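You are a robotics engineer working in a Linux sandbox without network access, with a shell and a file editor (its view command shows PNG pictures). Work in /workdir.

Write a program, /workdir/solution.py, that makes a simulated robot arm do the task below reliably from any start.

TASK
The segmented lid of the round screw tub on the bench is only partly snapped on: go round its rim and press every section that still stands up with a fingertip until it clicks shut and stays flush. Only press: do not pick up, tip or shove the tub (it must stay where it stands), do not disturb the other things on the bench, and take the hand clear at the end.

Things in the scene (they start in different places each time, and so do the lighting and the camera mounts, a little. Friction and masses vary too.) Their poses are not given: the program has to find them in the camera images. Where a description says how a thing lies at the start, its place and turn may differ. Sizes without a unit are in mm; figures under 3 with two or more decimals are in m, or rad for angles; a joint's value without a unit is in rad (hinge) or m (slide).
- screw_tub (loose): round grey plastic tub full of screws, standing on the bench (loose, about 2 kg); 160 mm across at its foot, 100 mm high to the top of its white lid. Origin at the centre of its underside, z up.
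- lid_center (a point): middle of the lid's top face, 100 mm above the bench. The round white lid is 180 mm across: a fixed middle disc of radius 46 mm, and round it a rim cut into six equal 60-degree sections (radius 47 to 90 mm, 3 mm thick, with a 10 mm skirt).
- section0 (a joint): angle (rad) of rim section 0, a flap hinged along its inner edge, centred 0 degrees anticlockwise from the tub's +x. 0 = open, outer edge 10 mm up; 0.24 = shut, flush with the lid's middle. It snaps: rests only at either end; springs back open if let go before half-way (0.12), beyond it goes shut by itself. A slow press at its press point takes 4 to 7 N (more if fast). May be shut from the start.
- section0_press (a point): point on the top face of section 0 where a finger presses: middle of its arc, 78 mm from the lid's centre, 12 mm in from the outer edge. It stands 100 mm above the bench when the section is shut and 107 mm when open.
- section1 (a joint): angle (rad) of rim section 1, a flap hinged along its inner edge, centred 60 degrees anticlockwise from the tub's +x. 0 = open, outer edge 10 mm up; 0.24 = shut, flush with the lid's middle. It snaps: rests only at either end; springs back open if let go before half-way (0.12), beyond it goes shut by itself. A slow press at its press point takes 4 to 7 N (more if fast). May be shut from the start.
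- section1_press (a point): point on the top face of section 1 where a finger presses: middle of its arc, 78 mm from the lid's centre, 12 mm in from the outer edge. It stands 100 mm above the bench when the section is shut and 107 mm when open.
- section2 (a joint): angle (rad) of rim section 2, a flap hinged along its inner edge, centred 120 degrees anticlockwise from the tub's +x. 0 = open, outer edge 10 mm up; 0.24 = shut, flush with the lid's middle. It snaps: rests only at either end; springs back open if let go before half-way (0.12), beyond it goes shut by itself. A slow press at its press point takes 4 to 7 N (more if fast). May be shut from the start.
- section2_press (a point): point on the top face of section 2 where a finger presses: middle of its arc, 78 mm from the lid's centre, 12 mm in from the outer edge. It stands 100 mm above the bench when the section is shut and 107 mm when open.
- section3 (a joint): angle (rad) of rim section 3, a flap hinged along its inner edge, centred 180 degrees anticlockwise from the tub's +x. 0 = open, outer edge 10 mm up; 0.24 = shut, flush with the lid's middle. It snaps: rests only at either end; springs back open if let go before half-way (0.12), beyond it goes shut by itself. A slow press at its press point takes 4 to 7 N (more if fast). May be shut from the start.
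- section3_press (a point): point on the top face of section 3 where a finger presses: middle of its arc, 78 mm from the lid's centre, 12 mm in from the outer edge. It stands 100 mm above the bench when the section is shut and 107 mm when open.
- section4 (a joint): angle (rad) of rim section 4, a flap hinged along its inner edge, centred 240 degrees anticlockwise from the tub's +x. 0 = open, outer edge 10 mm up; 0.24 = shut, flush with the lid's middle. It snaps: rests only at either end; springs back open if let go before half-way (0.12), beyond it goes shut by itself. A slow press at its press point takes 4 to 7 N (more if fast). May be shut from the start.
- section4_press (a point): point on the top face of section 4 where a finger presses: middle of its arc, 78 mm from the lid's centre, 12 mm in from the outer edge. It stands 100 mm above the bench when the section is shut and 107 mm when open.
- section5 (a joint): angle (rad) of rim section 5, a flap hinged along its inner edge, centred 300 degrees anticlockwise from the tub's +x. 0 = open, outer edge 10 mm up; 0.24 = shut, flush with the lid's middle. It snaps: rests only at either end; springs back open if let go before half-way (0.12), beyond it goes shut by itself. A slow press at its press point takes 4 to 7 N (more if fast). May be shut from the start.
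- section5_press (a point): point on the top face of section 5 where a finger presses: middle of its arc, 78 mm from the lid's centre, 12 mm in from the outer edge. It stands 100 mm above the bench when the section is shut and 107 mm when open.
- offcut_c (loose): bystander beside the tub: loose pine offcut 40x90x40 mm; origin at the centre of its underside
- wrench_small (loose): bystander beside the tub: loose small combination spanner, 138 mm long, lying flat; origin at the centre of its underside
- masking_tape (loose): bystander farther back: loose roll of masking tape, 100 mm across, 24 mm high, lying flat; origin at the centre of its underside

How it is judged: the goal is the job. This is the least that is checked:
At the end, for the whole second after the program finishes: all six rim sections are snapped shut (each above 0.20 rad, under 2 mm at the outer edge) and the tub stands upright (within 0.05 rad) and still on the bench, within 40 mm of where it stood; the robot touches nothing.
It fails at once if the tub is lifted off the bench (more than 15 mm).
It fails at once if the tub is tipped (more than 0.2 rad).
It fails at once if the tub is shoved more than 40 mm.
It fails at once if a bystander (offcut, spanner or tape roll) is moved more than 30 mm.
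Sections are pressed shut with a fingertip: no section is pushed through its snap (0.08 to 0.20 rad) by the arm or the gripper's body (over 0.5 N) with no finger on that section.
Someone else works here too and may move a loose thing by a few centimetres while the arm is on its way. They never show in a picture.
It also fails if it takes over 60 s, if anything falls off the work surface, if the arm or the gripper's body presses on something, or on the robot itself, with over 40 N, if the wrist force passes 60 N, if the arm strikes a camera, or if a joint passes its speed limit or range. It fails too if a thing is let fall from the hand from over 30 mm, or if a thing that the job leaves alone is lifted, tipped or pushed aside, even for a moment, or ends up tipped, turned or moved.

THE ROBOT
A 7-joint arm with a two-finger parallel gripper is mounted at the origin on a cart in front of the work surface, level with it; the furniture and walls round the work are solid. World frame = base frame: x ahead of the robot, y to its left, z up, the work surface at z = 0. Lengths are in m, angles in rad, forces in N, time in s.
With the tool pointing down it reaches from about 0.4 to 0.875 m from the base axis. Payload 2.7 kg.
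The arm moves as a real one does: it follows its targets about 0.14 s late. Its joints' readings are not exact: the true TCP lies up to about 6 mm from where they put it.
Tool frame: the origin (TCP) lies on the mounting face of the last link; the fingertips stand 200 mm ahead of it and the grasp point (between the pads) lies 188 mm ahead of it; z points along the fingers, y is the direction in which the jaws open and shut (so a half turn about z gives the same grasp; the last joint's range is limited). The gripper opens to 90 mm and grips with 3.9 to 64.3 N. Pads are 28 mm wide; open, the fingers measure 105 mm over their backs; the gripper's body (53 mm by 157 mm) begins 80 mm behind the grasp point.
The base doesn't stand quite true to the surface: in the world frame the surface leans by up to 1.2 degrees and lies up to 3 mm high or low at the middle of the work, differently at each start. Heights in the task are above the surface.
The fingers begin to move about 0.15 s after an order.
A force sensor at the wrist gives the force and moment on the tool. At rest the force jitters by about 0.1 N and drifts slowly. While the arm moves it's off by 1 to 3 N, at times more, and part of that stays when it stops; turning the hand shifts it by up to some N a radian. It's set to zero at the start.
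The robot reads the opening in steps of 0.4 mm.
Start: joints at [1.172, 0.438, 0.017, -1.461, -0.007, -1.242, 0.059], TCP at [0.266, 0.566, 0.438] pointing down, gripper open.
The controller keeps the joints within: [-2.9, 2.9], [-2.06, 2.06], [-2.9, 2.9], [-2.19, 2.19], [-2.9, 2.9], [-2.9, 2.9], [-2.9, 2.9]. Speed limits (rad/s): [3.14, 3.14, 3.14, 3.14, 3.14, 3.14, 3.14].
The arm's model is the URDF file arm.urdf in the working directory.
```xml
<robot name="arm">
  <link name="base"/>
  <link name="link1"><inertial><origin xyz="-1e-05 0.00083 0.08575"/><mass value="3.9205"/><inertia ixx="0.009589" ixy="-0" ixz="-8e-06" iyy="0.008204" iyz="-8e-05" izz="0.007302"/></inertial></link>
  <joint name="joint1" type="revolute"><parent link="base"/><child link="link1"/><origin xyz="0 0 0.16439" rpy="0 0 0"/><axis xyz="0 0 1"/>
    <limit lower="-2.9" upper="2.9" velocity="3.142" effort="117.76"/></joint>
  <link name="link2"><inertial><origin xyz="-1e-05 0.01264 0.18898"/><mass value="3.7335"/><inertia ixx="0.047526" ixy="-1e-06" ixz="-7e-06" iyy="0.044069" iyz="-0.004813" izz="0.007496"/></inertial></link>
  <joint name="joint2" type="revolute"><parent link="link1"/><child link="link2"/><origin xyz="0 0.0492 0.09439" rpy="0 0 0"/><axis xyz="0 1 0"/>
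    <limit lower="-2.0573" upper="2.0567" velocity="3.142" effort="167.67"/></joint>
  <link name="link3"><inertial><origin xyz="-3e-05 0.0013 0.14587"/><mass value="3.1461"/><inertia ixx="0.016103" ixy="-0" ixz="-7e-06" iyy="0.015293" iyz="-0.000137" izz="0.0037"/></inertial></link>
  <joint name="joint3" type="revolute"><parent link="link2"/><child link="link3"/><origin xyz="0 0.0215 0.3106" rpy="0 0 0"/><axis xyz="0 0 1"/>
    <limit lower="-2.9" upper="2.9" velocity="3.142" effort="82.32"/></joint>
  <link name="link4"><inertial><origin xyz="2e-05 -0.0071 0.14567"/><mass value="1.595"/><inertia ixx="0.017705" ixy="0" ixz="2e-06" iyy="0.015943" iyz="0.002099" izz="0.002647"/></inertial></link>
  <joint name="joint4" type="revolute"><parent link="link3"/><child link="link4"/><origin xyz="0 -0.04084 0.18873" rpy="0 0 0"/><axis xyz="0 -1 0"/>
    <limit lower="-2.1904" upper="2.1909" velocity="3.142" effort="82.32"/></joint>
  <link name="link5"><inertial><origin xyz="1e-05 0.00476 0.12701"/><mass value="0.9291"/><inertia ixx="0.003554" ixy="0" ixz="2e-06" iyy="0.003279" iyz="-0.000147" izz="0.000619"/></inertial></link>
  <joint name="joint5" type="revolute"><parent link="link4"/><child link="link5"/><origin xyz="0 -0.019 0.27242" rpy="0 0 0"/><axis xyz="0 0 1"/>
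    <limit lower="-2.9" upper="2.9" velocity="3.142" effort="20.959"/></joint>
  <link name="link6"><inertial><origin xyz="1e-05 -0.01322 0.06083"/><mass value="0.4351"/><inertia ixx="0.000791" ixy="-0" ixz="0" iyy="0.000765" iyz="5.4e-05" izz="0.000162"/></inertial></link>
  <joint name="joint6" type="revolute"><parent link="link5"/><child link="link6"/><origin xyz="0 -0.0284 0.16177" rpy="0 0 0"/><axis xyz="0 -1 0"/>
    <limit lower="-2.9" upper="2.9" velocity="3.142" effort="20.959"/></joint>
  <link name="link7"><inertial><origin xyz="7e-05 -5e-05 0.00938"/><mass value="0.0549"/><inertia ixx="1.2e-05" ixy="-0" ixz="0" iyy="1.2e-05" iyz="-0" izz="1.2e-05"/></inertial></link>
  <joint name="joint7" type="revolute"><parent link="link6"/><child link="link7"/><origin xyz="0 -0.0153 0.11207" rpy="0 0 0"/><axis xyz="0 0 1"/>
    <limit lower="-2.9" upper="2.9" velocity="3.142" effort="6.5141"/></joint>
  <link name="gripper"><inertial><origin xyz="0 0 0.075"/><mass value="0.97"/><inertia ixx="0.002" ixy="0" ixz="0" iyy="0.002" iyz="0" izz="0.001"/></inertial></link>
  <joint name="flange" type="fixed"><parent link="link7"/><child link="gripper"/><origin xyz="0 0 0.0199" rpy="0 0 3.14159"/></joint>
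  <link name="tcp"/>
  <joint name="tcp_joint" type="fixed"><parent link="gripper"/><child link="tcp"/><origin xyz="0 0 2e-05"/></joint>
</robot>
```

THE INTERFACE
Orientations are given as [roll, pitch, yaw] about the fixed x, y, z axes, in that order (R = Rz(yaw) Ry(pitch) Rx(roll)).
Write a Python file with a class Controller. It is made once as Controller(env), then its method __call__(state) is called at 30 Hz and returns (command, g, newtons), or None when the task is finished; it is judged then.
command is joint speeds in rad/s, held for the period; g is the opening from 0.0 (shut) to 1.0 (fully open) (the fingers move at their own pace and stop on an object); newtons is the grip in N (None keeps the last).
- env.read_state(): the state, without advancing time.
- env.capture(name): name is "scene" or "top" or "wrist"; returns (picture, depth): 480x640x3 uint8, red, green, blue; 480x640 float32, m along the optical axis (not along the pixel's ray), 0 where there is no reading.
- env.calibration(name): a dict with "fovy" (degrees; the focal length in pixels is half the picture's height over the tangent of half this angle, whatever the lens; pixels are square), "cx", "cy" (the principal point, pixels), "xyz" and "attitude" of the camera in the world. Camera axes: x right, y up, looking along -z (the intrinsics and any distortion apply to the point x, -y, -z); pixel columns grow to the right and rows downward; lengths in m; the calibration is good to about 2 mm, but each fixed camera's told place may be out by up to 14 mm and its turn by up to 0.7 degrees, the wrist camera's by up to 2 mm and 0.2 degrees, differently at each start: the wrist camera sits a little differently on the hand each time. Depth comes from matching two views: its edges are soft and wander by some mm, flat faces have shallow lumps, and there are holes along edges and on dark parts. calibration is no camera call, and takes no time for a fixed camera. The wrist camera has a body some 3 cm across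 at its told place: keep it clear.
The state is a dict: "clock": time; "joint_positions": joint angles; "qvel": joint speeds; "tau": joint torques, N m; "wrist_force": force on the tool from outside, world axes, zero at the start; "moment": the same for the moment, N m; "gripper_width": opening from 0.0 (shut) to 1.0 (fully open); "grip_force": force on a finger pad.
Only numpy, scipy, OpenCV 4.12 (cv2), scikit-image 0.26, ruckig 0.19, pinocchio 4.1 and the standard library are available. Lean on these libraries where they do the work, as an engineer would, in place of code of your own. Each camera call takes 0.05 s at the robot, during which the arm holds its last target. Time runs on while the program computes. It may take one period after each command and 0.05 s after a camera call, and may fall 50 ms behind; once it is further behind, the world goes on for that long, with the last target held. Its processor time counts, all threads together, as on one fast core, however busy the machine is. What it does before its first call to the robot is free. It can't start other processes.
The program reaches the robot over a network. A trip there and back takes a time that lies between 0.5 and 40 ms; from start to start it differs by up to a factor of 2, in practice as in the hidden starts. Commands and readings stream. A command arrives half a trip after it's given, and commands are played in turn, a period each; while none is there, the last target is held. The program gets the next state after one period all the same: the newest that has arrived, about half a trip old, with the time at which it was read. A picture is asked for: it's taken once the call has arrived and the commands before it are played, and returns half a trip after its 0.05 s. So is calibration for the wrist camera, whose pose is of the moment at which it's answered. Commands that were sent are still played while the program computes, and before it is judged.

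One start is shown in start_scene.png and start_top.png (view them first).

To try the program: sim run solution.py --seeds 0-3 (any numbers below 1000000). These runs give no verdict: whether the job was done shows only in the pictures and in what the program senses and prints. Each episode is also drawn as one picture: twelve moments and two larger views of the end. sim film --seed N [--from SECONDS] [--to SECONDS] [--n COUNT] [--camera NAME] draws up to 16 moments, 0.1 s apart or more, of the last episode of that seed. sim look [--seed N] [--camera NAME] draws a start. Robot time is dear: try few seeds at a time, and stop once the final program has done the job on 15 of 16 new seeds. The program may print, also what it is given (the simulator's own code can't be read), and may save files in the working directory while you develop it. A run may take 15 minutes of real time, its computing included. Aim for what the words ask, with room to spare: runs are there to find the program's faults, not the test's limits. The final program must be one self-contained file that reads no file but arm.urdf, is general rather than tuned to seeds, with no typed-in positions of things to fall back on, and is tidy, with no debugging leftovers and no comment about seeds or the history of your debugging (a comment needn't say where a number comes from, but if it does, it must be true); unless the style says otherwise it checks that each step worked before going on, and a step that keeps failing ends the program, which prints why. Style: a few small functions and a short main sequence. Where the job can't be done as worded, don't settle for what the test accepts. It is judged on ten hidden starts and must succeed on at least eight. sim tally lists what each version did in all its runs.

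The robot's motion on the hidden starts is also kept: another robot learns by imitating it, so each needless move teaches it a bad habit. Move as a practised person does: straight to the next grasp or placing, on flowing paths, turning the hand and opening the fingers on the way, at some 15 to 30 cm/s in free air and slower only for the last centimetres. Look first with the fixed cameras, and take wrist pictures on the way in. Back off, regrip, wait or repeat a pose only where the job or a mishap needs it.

View /workdir/start_scene.png

View /workdir/start_top.png

```bash
cd /workdir; ls -la; sim --help; cat arm.urdf | head -5; python -c "import matplotlib; print(matplotlib.__version__)"; nproc
```

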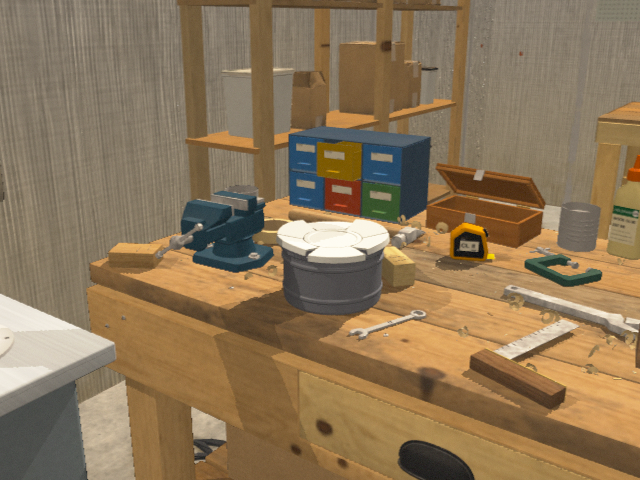

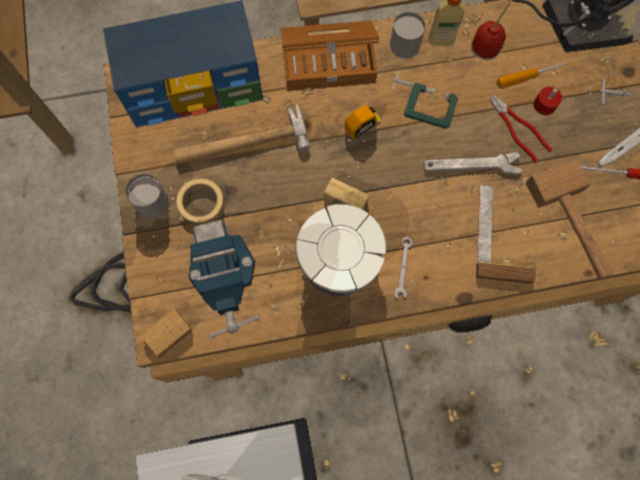

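```text
total 976
drwxr-xr-x  3 agent agent   4096 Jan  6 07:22 .
drwxr-xr-x 23 root  root    4096 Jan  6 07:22 ..
-rw-r--r--  1 agent agent   3458 Jan  1  1970 arm.urdf
drwxr-xr-x  2 agent agent   4096 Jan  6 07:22 pics
-rw-r--r--  1 agent agent 480919 Jan  1  1970 start_scene.png
-rw-r--r--  1 agent agent 496187 Jan  1  1970 start_top.png
usage: sim [-h] {run,look,film,tally} ...

positional arguments:
  {run,look,film,tally}

options:
  -h, --help            show this help message and exit
<robot name="arm">
  <link name="base"/>
  <link name="link1"><inertial><origin xyz="-1e-05 0.00083 0.08575"/><mass value="3.9205"/><inertia ixx="0.009589" ixy="-0" ixz="-8e-06" iyy="0.008204" iyz="-8e-05" izz="0.007302"/></inertial></link>
  <joint name="joint1" type="revolute"><parent link="base"/><child link="link1"/><origin xyz="0 0 0.16439" rpy="0 0 0"/><axis xyz="0 0 1"/>
    <limit lower="-2.9" upper="2.9" velocity="3.142" effort="117.76"/></joint>
4
Traceback (most recent call last):
  File "<string>", line 1, in <module>
    import matplotlib; print(matplotlib.__version__)
    ^^^^^^^^^^^^^^^^^
ModuleNotFoundError: No module named 'matplotlib'
```

```bash
cd /workdir; sim run --help; sim look --help; sim film --help; ls pics
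mkdir -p dev; cat > dev/cap.py <<'E'
import numpy as np, pickle, time
class Controller:
    def __init__(s, env):
        s.env=env
        d={'state':env.read_state()}
        for n in ('top','scene','wrist'):
            d[n]=env.capture(n); d[n+'_cal']=env.calibration(n); print(n,d[n+'_cal'], env.read_state()['clock'])
        print(d['state'])
        pickle.dump(d,open('/workdir/dev/cap_%d.pkl'%(time.time()*1000),'wb'))
    def __call__(s,st): return None
E
sim run dev/cap.py --seeds 0-3; ls dev pics
```

```text
usage: sim run [-h] [--seeds SEEDS] [--film] program

positional arguments:
  program

options:
  -h, --help     show this help message and exit
  --seeds SEEDS
  --film
usage: sim look [-h] [--seed SEED] [--camera CAMERA]

options:
  -h, --help       show this help message and exit
  --seed SEED
  --camera CAMERA
usage: sim film [-h] [--seed SEED] [--from START] [--to STOP] [--n N]
                [--camera CAMERA]

options:
  -h, --help       show this help message and exit
  --seed SEED
  --from START
  --to STOP
  --n N
  --camera CAMERA
seed 0: ran (1.47 s)
  peaks (forces smoothed over 0.04 s; joint_speed as a share of its limit): {'wrist_N': 0.01, 'joint_speed': 0.0}
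  printed:
    top {'fovy': 40.63871180243687, 'cx': 318.6659648688529, 'cy': 230.28963588534202, 'xyz': array([ 0.16440187, -0.21052969,  1.35951382]), 'attitude': array([ 0.27713698,  0.00946323, -1.72298522])} 0.0583
    scene {'fovy': 40.262197217144575, 'cx': 315.88657574646726, 'cy': 229.34243012063044, 'xyz': array([-0.3740369 , -0.87837767,  0.41197223]), 'attitude': array([ 1.27748094,  0.04681085, -0.98887709])} 0.1083
    wrist {'fovy': 66.2794100197015, 'cx': 325.59696486848077, 'cy': 231.57529307285535, 'xyz': array([0.30884734, 0.62995101, 0.4149534 ]), 'attitude': array([-0.25823922, -0.00063758, -0.43823122])} 0.1667
    {'clock': 0.0, 'joint_positions': array([ 1.17209559,  0.43926856,  0.01658178, -1.46225146, -0.0072731 ,
           -1.24181089,  0.05851647]), 'qvel': array([-3.18577871e-03, -1.05494495e-03, -2.93051270e-03, -6.66606874e-05,
            1.40536802e-03,  4.46291530e-03,  2.58588071e-04]), 'tau': array([-1.08251952e-01, -3.72878722e+01, -1.13345052e+00,  1.13041193e+01,
           -5.43341847e-01, -4.20707487e-02,  9.39701632e-03]), 'wrist_force': array([0., 0., 0.]), 'moment': array([-0.00151885, -0.00098245, -0.0022846 ]), 'grip_force': 0.0, 'gripper_width': 0.9982589285714285}
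seed 1: ran (1.47 s)
  peaks (forces smoothed over 0.04 s; joint_speed as a share of its limit): {'wrist_N': 0.02, 'joint_speed': 0.0}
  printed:
    top {'fovy': 40.63871180243687, 'cx': 318.6659648688529, 'cy': 230.28963588534202, 'xyz': array([ 0.1761326 , -0.20159538,  1.35066664]), 'attitude': array([ 0.23976307,  0.00820083, -1.78583948])} 0.05
    scene {'fovy': 40.262197217144575, 'cx': 315.88657574646726, 'cy': 229.34243012063044, 'xyz': array([-0.34762578, -0.85257805,  0.42552126]), 'attitude': array([ 1.25914229,  0.01464819, -0.97855241])} 0.1083
    wrist {'fovy': 66.2794100197015, 'cx': 325.59696486848077, 'cy': 231.57529307285535, 'xyz': array([0.30883066, 0.62996341, 0.41494501]), 'attitude': array([-0.25825862, -0.00063022, -0.43821132])} 0.1667
    {'clock': 0.0, 'joint_positions': array([ 1.17212315,  0.43929436,  0.01657225, -1.46225392, -0.00726423,
           -1.24179357,  0.05849559]), 'qvel': array([-2.65380419e-03,  4.28428278e-05,  3.18379368e-03,  2.62265494e-03,
            2.02559892e-03,  3.46620216e-03,  1.23241653e-03]), 'tau': array([-5.00645303e-01, -2.85026031e+01, -1.22299716e+00,  1.53638084e+01,
           -5.60037738e-01,  5.97191728e-04,  9.19771066e-03]), 'wrist_force': array([0., 0., 0.]), 'moment': array([ 0.00225446, -0.00515811,  0.00152608]), 'grip_force': 0.0, 'gripper_width': 0.9982589285714285}
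seed 2: ran (1.47 s)
  peaks (forces smoothed over 0.04 s; joint_speed as a share of its limit): {'wrist_N': 0.02, 'joint_speed': 0.0}
  printed:
    top {'fovy': 40.63871180243687, 'cx': 318.6659648688529, 'cy': 230.28963588534202, 'xyz': array([ 0.14223495, -0.23360316,  1.38170118]), 'attitude': array([ 0.27684668,  0.02645286, -1.74300625])} 0.0583
    scene {'fovy': 40.262197217144575, 'cx': 315.88657574646726, 'cy': 229.34243012063044, 'xyz': array([-0.3828565 , -0.87330153,  0.4043193 ]), 'attitude': array([ 1.27787788,  0.01192303, -0.97923156])} 0.1083
    wrist {'fovy': 66.2794100197015, 'cx': 325.59696486848077, 'cy': 231.57529307285535, 'xyz': array([0.30883959, 0.62995332, 0.41495156]), 'attitude': array([-0.25823968, -0.00063958, -0.43823622])} 0.1667
    {'clock': 0.0, 'joint_positions': array([ 1.17211642,  0.43928166,  0.01657236, -1.46225253, -0.00728324,
           -1.24177166,  0.05850243]), 'qvel': array([ 0.00186198,  0.00101705,  0.00180835, -0.00140452,  0.00142138,
           -0.00074112,  0.00074631]), 'tau': array([-1.65181551e-02, -3.74331664e+01, -1.11985051e+00,  1.12806381e+01,
           -5.34302988e-01, -5.02620179e-02, -1.57514202e-03]), 'wrist_force': array([0., 0., 0.]), 'moment': array([ 0.00056778,  0.00296214, -0.00161329]), 'grip_force': 0.0, 'gripper_width': 0.9982589285714285}
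seed 3: ran (1.47 s)
  peaks (forces smoothed over 0.04 s; joint_speed as a share of its limit): {'wrist_N': 0.02, 'joint_speed': 0.0}
  printed:
    top {'fovy': 40.63871180243687, 'cx': 318.6659648688529, 'cy': 230.28963588534202, 'xyz': array([ 0.13418584, -0.22224752,  1.36696962]), 'attitude': array([ 0.28119038,  0.00328839, -1.71124448])} 0.0583
    scene {'fovy': 40.262197217144575, 'cx': 315.88657574646726, 'cy': 229.34243012063044, 'xyz': array([-0.3773704 , -0.8564825 ,  0.39800321]), 'attitude': array([ 1.29071318, -0.03506425, -0.95215972])} 0.1167
    wrist {'fovy': 66.2794100197015, 'cx': 325.59696486848077, 'cy': 231.57529307285535, 'xyz': array([0.30887238, 0.62994443, 0.41493127]), 'attitude': array([-0.25827125, -0.00065515, -0.43826882])} 0.175
    {'clock': 0.0, 'joint_positions': array([ 1.17208252,  0.43931087,  0.01654787, -1.46225426, -0.00726646,
           -1.24178689,  0.05850589]), 'qvel': array([ 3.30283017e-04,  1.73486652e-03, -6.12277066e-04, -1.73113867e-03,
           -2.61196932e-04, -1.54553385e-03,  5.15082591e-05]), 'tau': array([ 5.16465714e-01, -2.91199657e+01, -8.74166919e-01,  1.12774336e+01,
           -4.96335120e-01, -4.11286546e-02,  1.14993406e-02]), 'wrist_force': array([0., 0., 0.]), 'moment': array([-0.00150044, -0.00208589, -0.00318968]), 'grip_force': 0.0, 'gripper_width': 0.9982589285714285}
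4 run
dev:
cap.py
cap_1799220173938.pkl
cap_1799220173981.pkl
cap_1799220173997.pkl
cap_1799220174073.pkl

pics:
```

```bash
cd /workdir; cat > dev/v.py <<'E'
import numpy as np,pickle,glob,cv2
from scipy.spatial.transform import Rotation as Ro
import pinocchio as pin
def cloud(dep,c):
    f=240/np.tan(np.radians(c['fovy'])/2); v,u=np.mgrid[:480,:640]
    P=np.stack([(u-c['cx'])/f*dep,-(v-c['cy'])/f*dep,-dep],-1)
    return P@Ro.from_euler('xyz',c['attitude']).as_matrix().T+c['xyz']
if __name__=='__main__':
  rows=[]
  for fn in sorted(glob.glob('dev/cap_*.pkl')):
    d=pickle.load(open(fn,'rb')); r=[]
    for n in('top','scene'):
        im,dep=d[n]; P=cloud(dep,d[n+'_cal'])
        h=cv2.applyColorMap(np.clip((P[...,2]+.02)/.16*255,0,255).astype('u1'),cv2.COLORMAP_TURBO); h[dep==0]=0
        r+=[im[...,::-1],h]
    rows.append(np.hstack(r))
  cv2.imwrite('dev/o.png',cv2.resize(np.vstack(rows),None,fx=.75,fy=.75,interpolation=cv2.INTER_AREA))
  im,dep=d['wrist']; cv2.imwrite('dev/w.png',np.hstack([im[...,::-1],cv2.applyColorMap(np.clip(dep*400,0,255).astype('u1'),cv2.COLORMAP_TURBO)]))
  m=pin.buildModelFromUrdf('arm.urdf');da=m.createData();pin.framesForwardKinematics(m,da,d['state']['joint_positions']);T=da.oMf[m.getFrameId('tcp')];print(T, pin.rpy.matrixToRpy(T.rotation))
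  c=d['wrist_cal'];print(T.inverse()*pin.SE3(Ro.from_euler('xyz',c['attitude']).as_matrix(),c['xyz']))
E
python dev/v.py
```

View /workdir/dev/o.png

View /workdir/dev/w.png

```text
  R =
    0.425799     0.904818 -0.000784147
    0.904816    -0.425799  -0.00149217
 -0.00168403 -7.41468e-05    -0.999999
  p = 0.266041 0.565464 0.437318
 [-3.14151851e+00  1.68402794e-03  1.13095119e+00]
  R =
  0.00161285     0.967269     0.253749
    0.999998  -0.00137877  -0.00110032
-0.000714445      0.25375     -0.96727
  p = 0.0766131  0.011275 0.0222343
```

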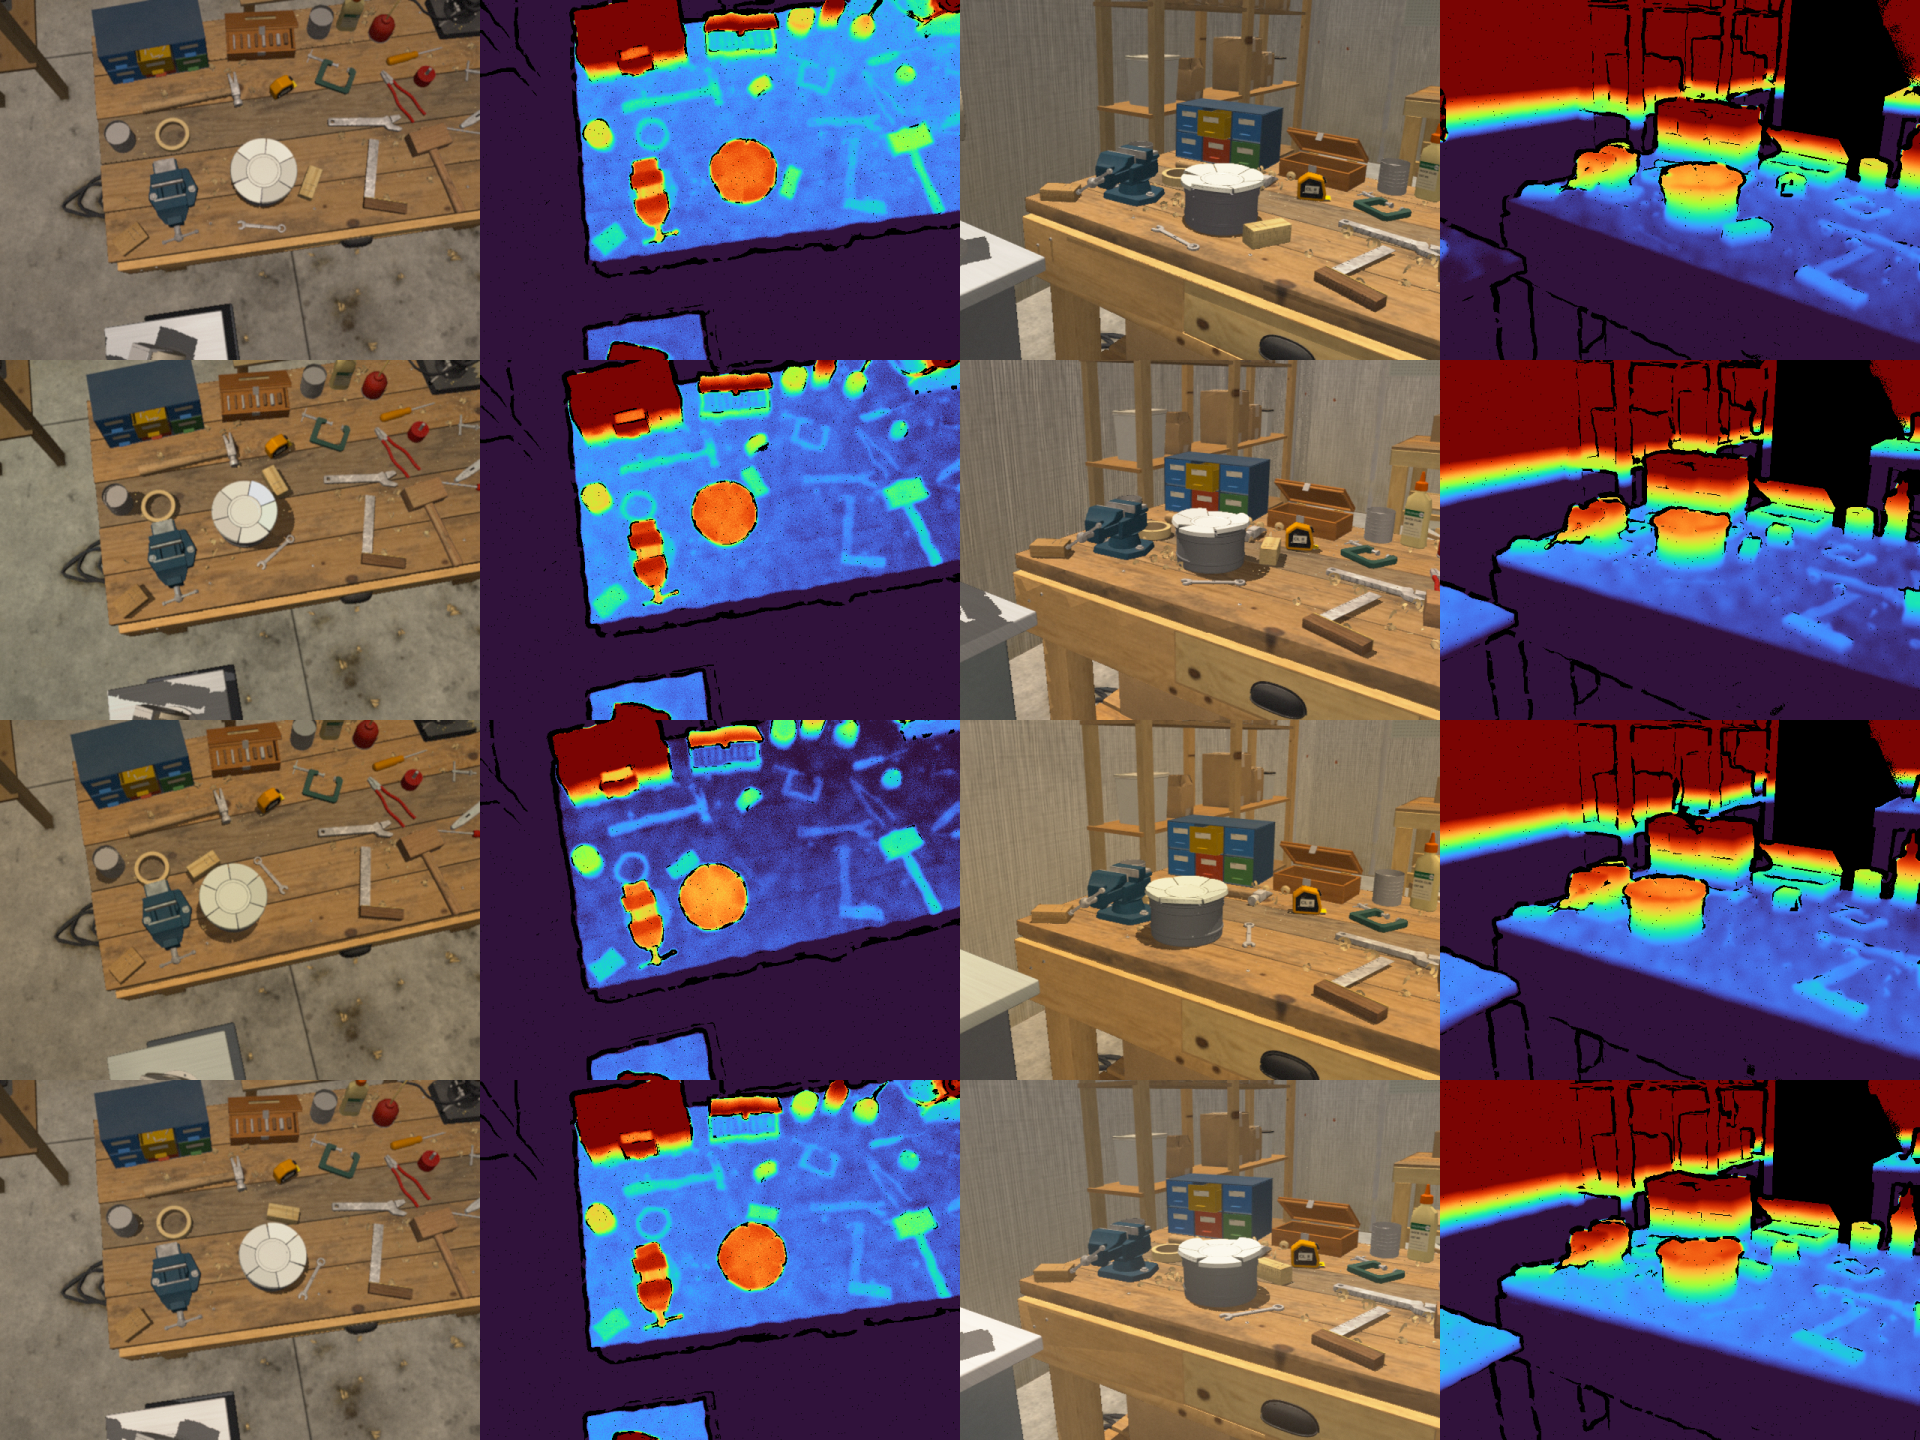

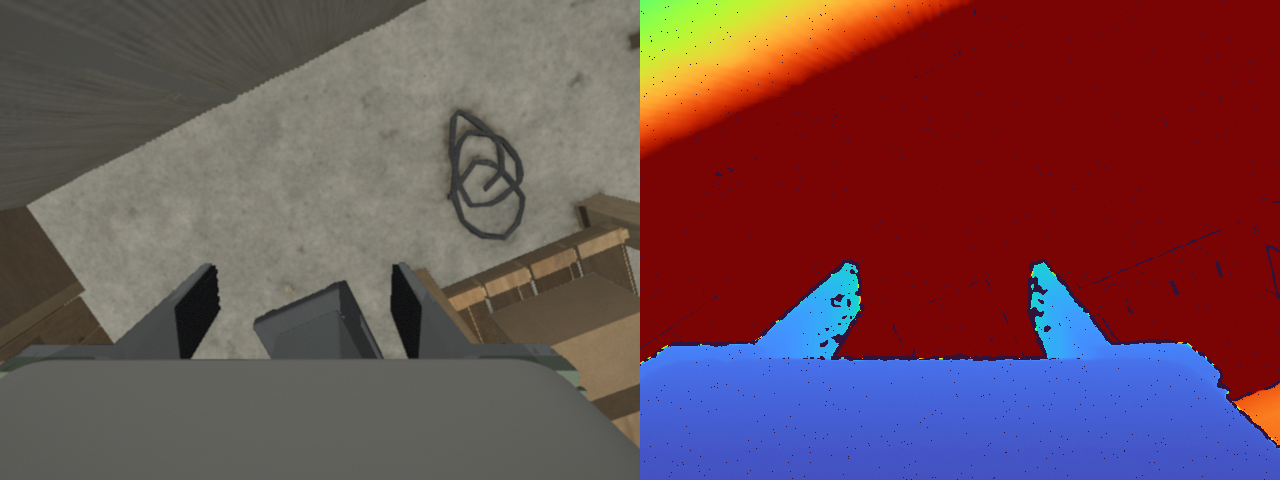

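```bash
cd /workdir; cat > dev/exp.py <<'E'
import numpy as np, pickle, time, cv2, pinocchio as pin
from ruckig import Ruckig, InputParameter, OutputParameter, Synchronization
from scipy.spatial.transform import Rotation as Ro
DT=1/30
def cloud(dep,c):
    f=240/np.tan(np.radians(c['fovy'])/2); v,u=np.mgrid[:480,:640]
    P=np.stack([(u-c['cx'])/f*dep,-(v-c['cy'])/f*dep,-dep],-1)
    return P@Ro.from_euler('xyz',c['attitude']).as_matrix().T+c['xyz']
def top(im,dep,c):
    P=cloud(dep,c); m=(dep>0)&(P[...,2]>.06)&(P[...,2]<.14)&(im.min(2)>130)
    n,l,s,_=cv2.connectedComponentsWithStats(cv2.morphologyEx(m.astype('u1'),cv2.MORPH_CLOSE,np.ones((5,5))))
    k=1+np.argmax(s[1:,4]); return P[(l==k)&m].mean(0)
class Controller:
    def __init__(s, env):
        s.env=env; s.m=pin.buildModelFromUrdf('arm.urdf'); s.d=s.m.createData(); s.f=s.m.getFrameId('tcp')
        s.st=env.read_state(); s.q=s.st['joint_positions'].copy(); s.log=[]; s.pics=[]; s.g=s.main()
    def fk(s,q):
        pin.framesForwardKinematics(s.m,s.d,q); T=s.d.oMf[s.f]; return T.translation+.2*T.rotation[:,2],T.rotation.copy()
    def ik(s,p,yaw):
        R=Ro.from_euler('xyz',[np.pi,0,yaw]).as_matrix(); q=s.q.copy()
        for _ in range(3):
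            a,Rr=s.fk(q); J=pin.computeFrameJacobian(s.m,s.d,q,s.f,pin.LOCAL_WORLD_ALIGNED)
            e=np.r_[p-.2*R[:,2]-(a-.2*Rr[:,2]),pin.log3(R@Rr.T)]
            W=np.diag([1,1,.05,1,1,1,1.])
            q+=W@J.T@np.linalg.solve(J@W@J.T+1e-6*np.eye(6),e)
        v=(q-s.q)/DT; s.q=q; s.p=p; return v
    def snap(s,tag):
        a=s.env.read_state(); im,dep=s.env.capture('wrist'); b=s.env.read_state(); c=s.env.calibration('wrist'); e=s.env.read_state()
        s.pics.append(dict(tag=tag,im=im,dep=dep,cal=c,a=a,b=b,e=e)); return im,dep,c
    def go(s,x,v=.28,every=None):
        r=Ruckig(4,DT);i=InputParameter(4);o=OutputParameter(4);i.current_position=list(s.x);i.target_position=list(x);i.max_velocity=[v,v,v,1.2];i.max_acceleration=[.8]*3+[3];i.max_jerk=[5]*3+[20];i.synchronization=Synchronization.Phase
        k=0
        while True:
            res=r.update(i,o);o.pass_to_input(i);s.x=np.array(o.new_position); yield s.ik(s.x[:3],s.x[3]); k+=1
            if every and k%every==0 and np.linalg.norm(s.x[:2]-x[:2])<.35: s.snap('move')
            if o.time>=o.trajectory.duration: break
    def wait(s,n):
        for _ in range(n): yield np.zeros(7)
    def main(s):
        im,dep=s.env.capture('top'); c=top(im,dep,s.env.calibration('top')); print(c)
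        p,R=s.fk(s.q); s.p=p; s.x=np.r_[p,np.arctan2(R[1,0],R[0,0])]
        yaw=-1.3; u=np.array([np.cos(yaw),np.sin(yaw),0])
        yield from s.go(np.r_[c-.075*u+[0,0,.08],yaw],every=8)
        yield from s.wait(12); im,dep,cal=s.snap('still')
        P=cloud(dep,cal); m=(dep>0.2)&(abs(P[...,2]-c[2])<.03)&(im.min(2)>130)&(np.linalg.norm(P[...,:2]-c[:2],axis=-1)<.14)
        (x,y),r=cv2.minEnclosingCircle((P[cv2.erode(m.astype('u1'),np.ones((3,3)))>0][:,:2]*1000).astype('f4')); c=np.array([x,y,0])/1000
        rr=np.linalg.norm(P[...,:2]-c[:2],axis=-1); c[2]=np.median(P[m&(rr<.035)][:,2]); print(c,r)
        # seams
        ang=np.arctan2(P[...,1]-c[1],P[...,0]-c[0]); k=(dep>0)&(rr>.055)&(rr<.08)
        bh=cv2.morphologyEx(im[...,1],cv2.MORPH_BLACKHAT,np.ones((9,9)))
        turn=np.angle((bh[k]*np.exp(6j*ang[k])).sum())/6+np.pi/6; print(turn)
        A=turn+np.arange(6)*np.pi/3; A=np.roll(A,-np.argmax(np.cos(A-yaw-np.pi)))
        for a,v in zip(A[:4],(.01,.02,.01,.02)):
            pp=c+.075*np.array([np.cos(a),np.sin(a),0]); k2=m&(np.linalg.norm(P[...,:2]-pp[:2],axis=-1)<.008); print(a,np.median(P[k2][:,2])-c[2])
            yield from s.go(np.r_[pp+[0,0,.018],yaw]); yield from s.wait(5); s.snap('hover'); f0=s.st['wrist_force'][2]
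            while s.st['wrist_force'][2]-f0<12 and s.x[2]>c[2]-.008:
                s.x[2]-=v*DT; yield s.ik(s.x[:3],yaw)
            yield from s.wait(6); s.snap('down')
            yield from s.go(np.r_[pp+[0,0,.022],yaw])
        yield from s.go(np.r_[c-.075*u+[0,0,.1],yaw]); yield from s.wait(8); s.snap('end')
        pickle.dump(dict(log=s.log,pics=s.pics,c=c),open('/workdir/dev/exp_%d.pkl'%(time.time()*1000),'wb'))
    def __call__(s,st):
        s.st=st; v=next(s.g,None)
        if v is None: return None
        s.log.append(dict(st,tip=s.fk(st['joint_positions'])[0],cmd=s.p.copy(),qc=s.q.copy()))
        return v,0.,20.
E
sim run dev/exp.py --seeds 0-1 --film; ls dev pics
```

```text
seed 0: ran (20.96 s, 0.08 s of it while the program computed)
  peaks (forces smoothed over 0.04 s; joint_speed as a share of its limit): {'wrist_N': 24.82, 'joint_speed': 0.22}
  printed:
    numpy/_core/fromnumeric.py:3860: RuntimeWarning: Mean of empty slice.
      return _methods._mean(a, axis=axis, dtype=dtype,
    numpy/_core/_methods.py:144: RuntimeWarning: invalid value encountered in scalar divide
      ret = ret.dtype.type(ret / rcount)
    [ 0.49847589 -0.34074491  0.10459282]
    [ 0.49352423 -0.34339093  0.10436252] 90.53565979003906
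    0.6149233927061102
    1.6621209439027078 0.00961658534914378
    2.7093184950993052 nan
    3.7565160462959035 0.0009871742105380388
    4.803713597492501 0.008286367006374473
seed 1: ran (20.23 s, 0.07 s of it while the program computed)
  peaks (forces smoothed over 0.04 s; joint_speed as a share of its limit): {'wrist_N': 27.19, 'joint_speed': 0.22}
  printed:
    numpy/_core/fromnumeric.py:3860: RuntimeWarning: Mean of empty slice.
      return _methods._mean(a, axis=axis, dtype=dtype,
    numpy/_core/_methods.py:144: RuntimeWarning: invalid value encountered in scalar divide
      ret = ret.dtype.type(ret / rcount)
    [ 0.47320648 -0.23945545  0.09491496]
    [ 0.47504593 -0.21976039  0.10183447] 119.60625457763672
    0.09633248637640313
    2.1907275887695983 nan
    3.237925139966196 0.00979615321152405
    4.285122691162794 0.0015622053429029115
    5.332320242359392 -0.0005846041754984377
seed 0 drawn, picture: /workdir/pics/film_6_0.png
seed 1 drawn, picture: /workdir/pics/film_6_1.png
2 run
dev:
cap.py
cap_1799220173938.pkl
cap_1799220173981.pkl
cap_1799220173997.pkl
cap_1799220174073.pkl
exp.py
exp_1799220314516.pkl
exp_1799220316311.pkl
o.png
v.py
w.png

pics:
film_6_0.png
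film_6_1.png
```

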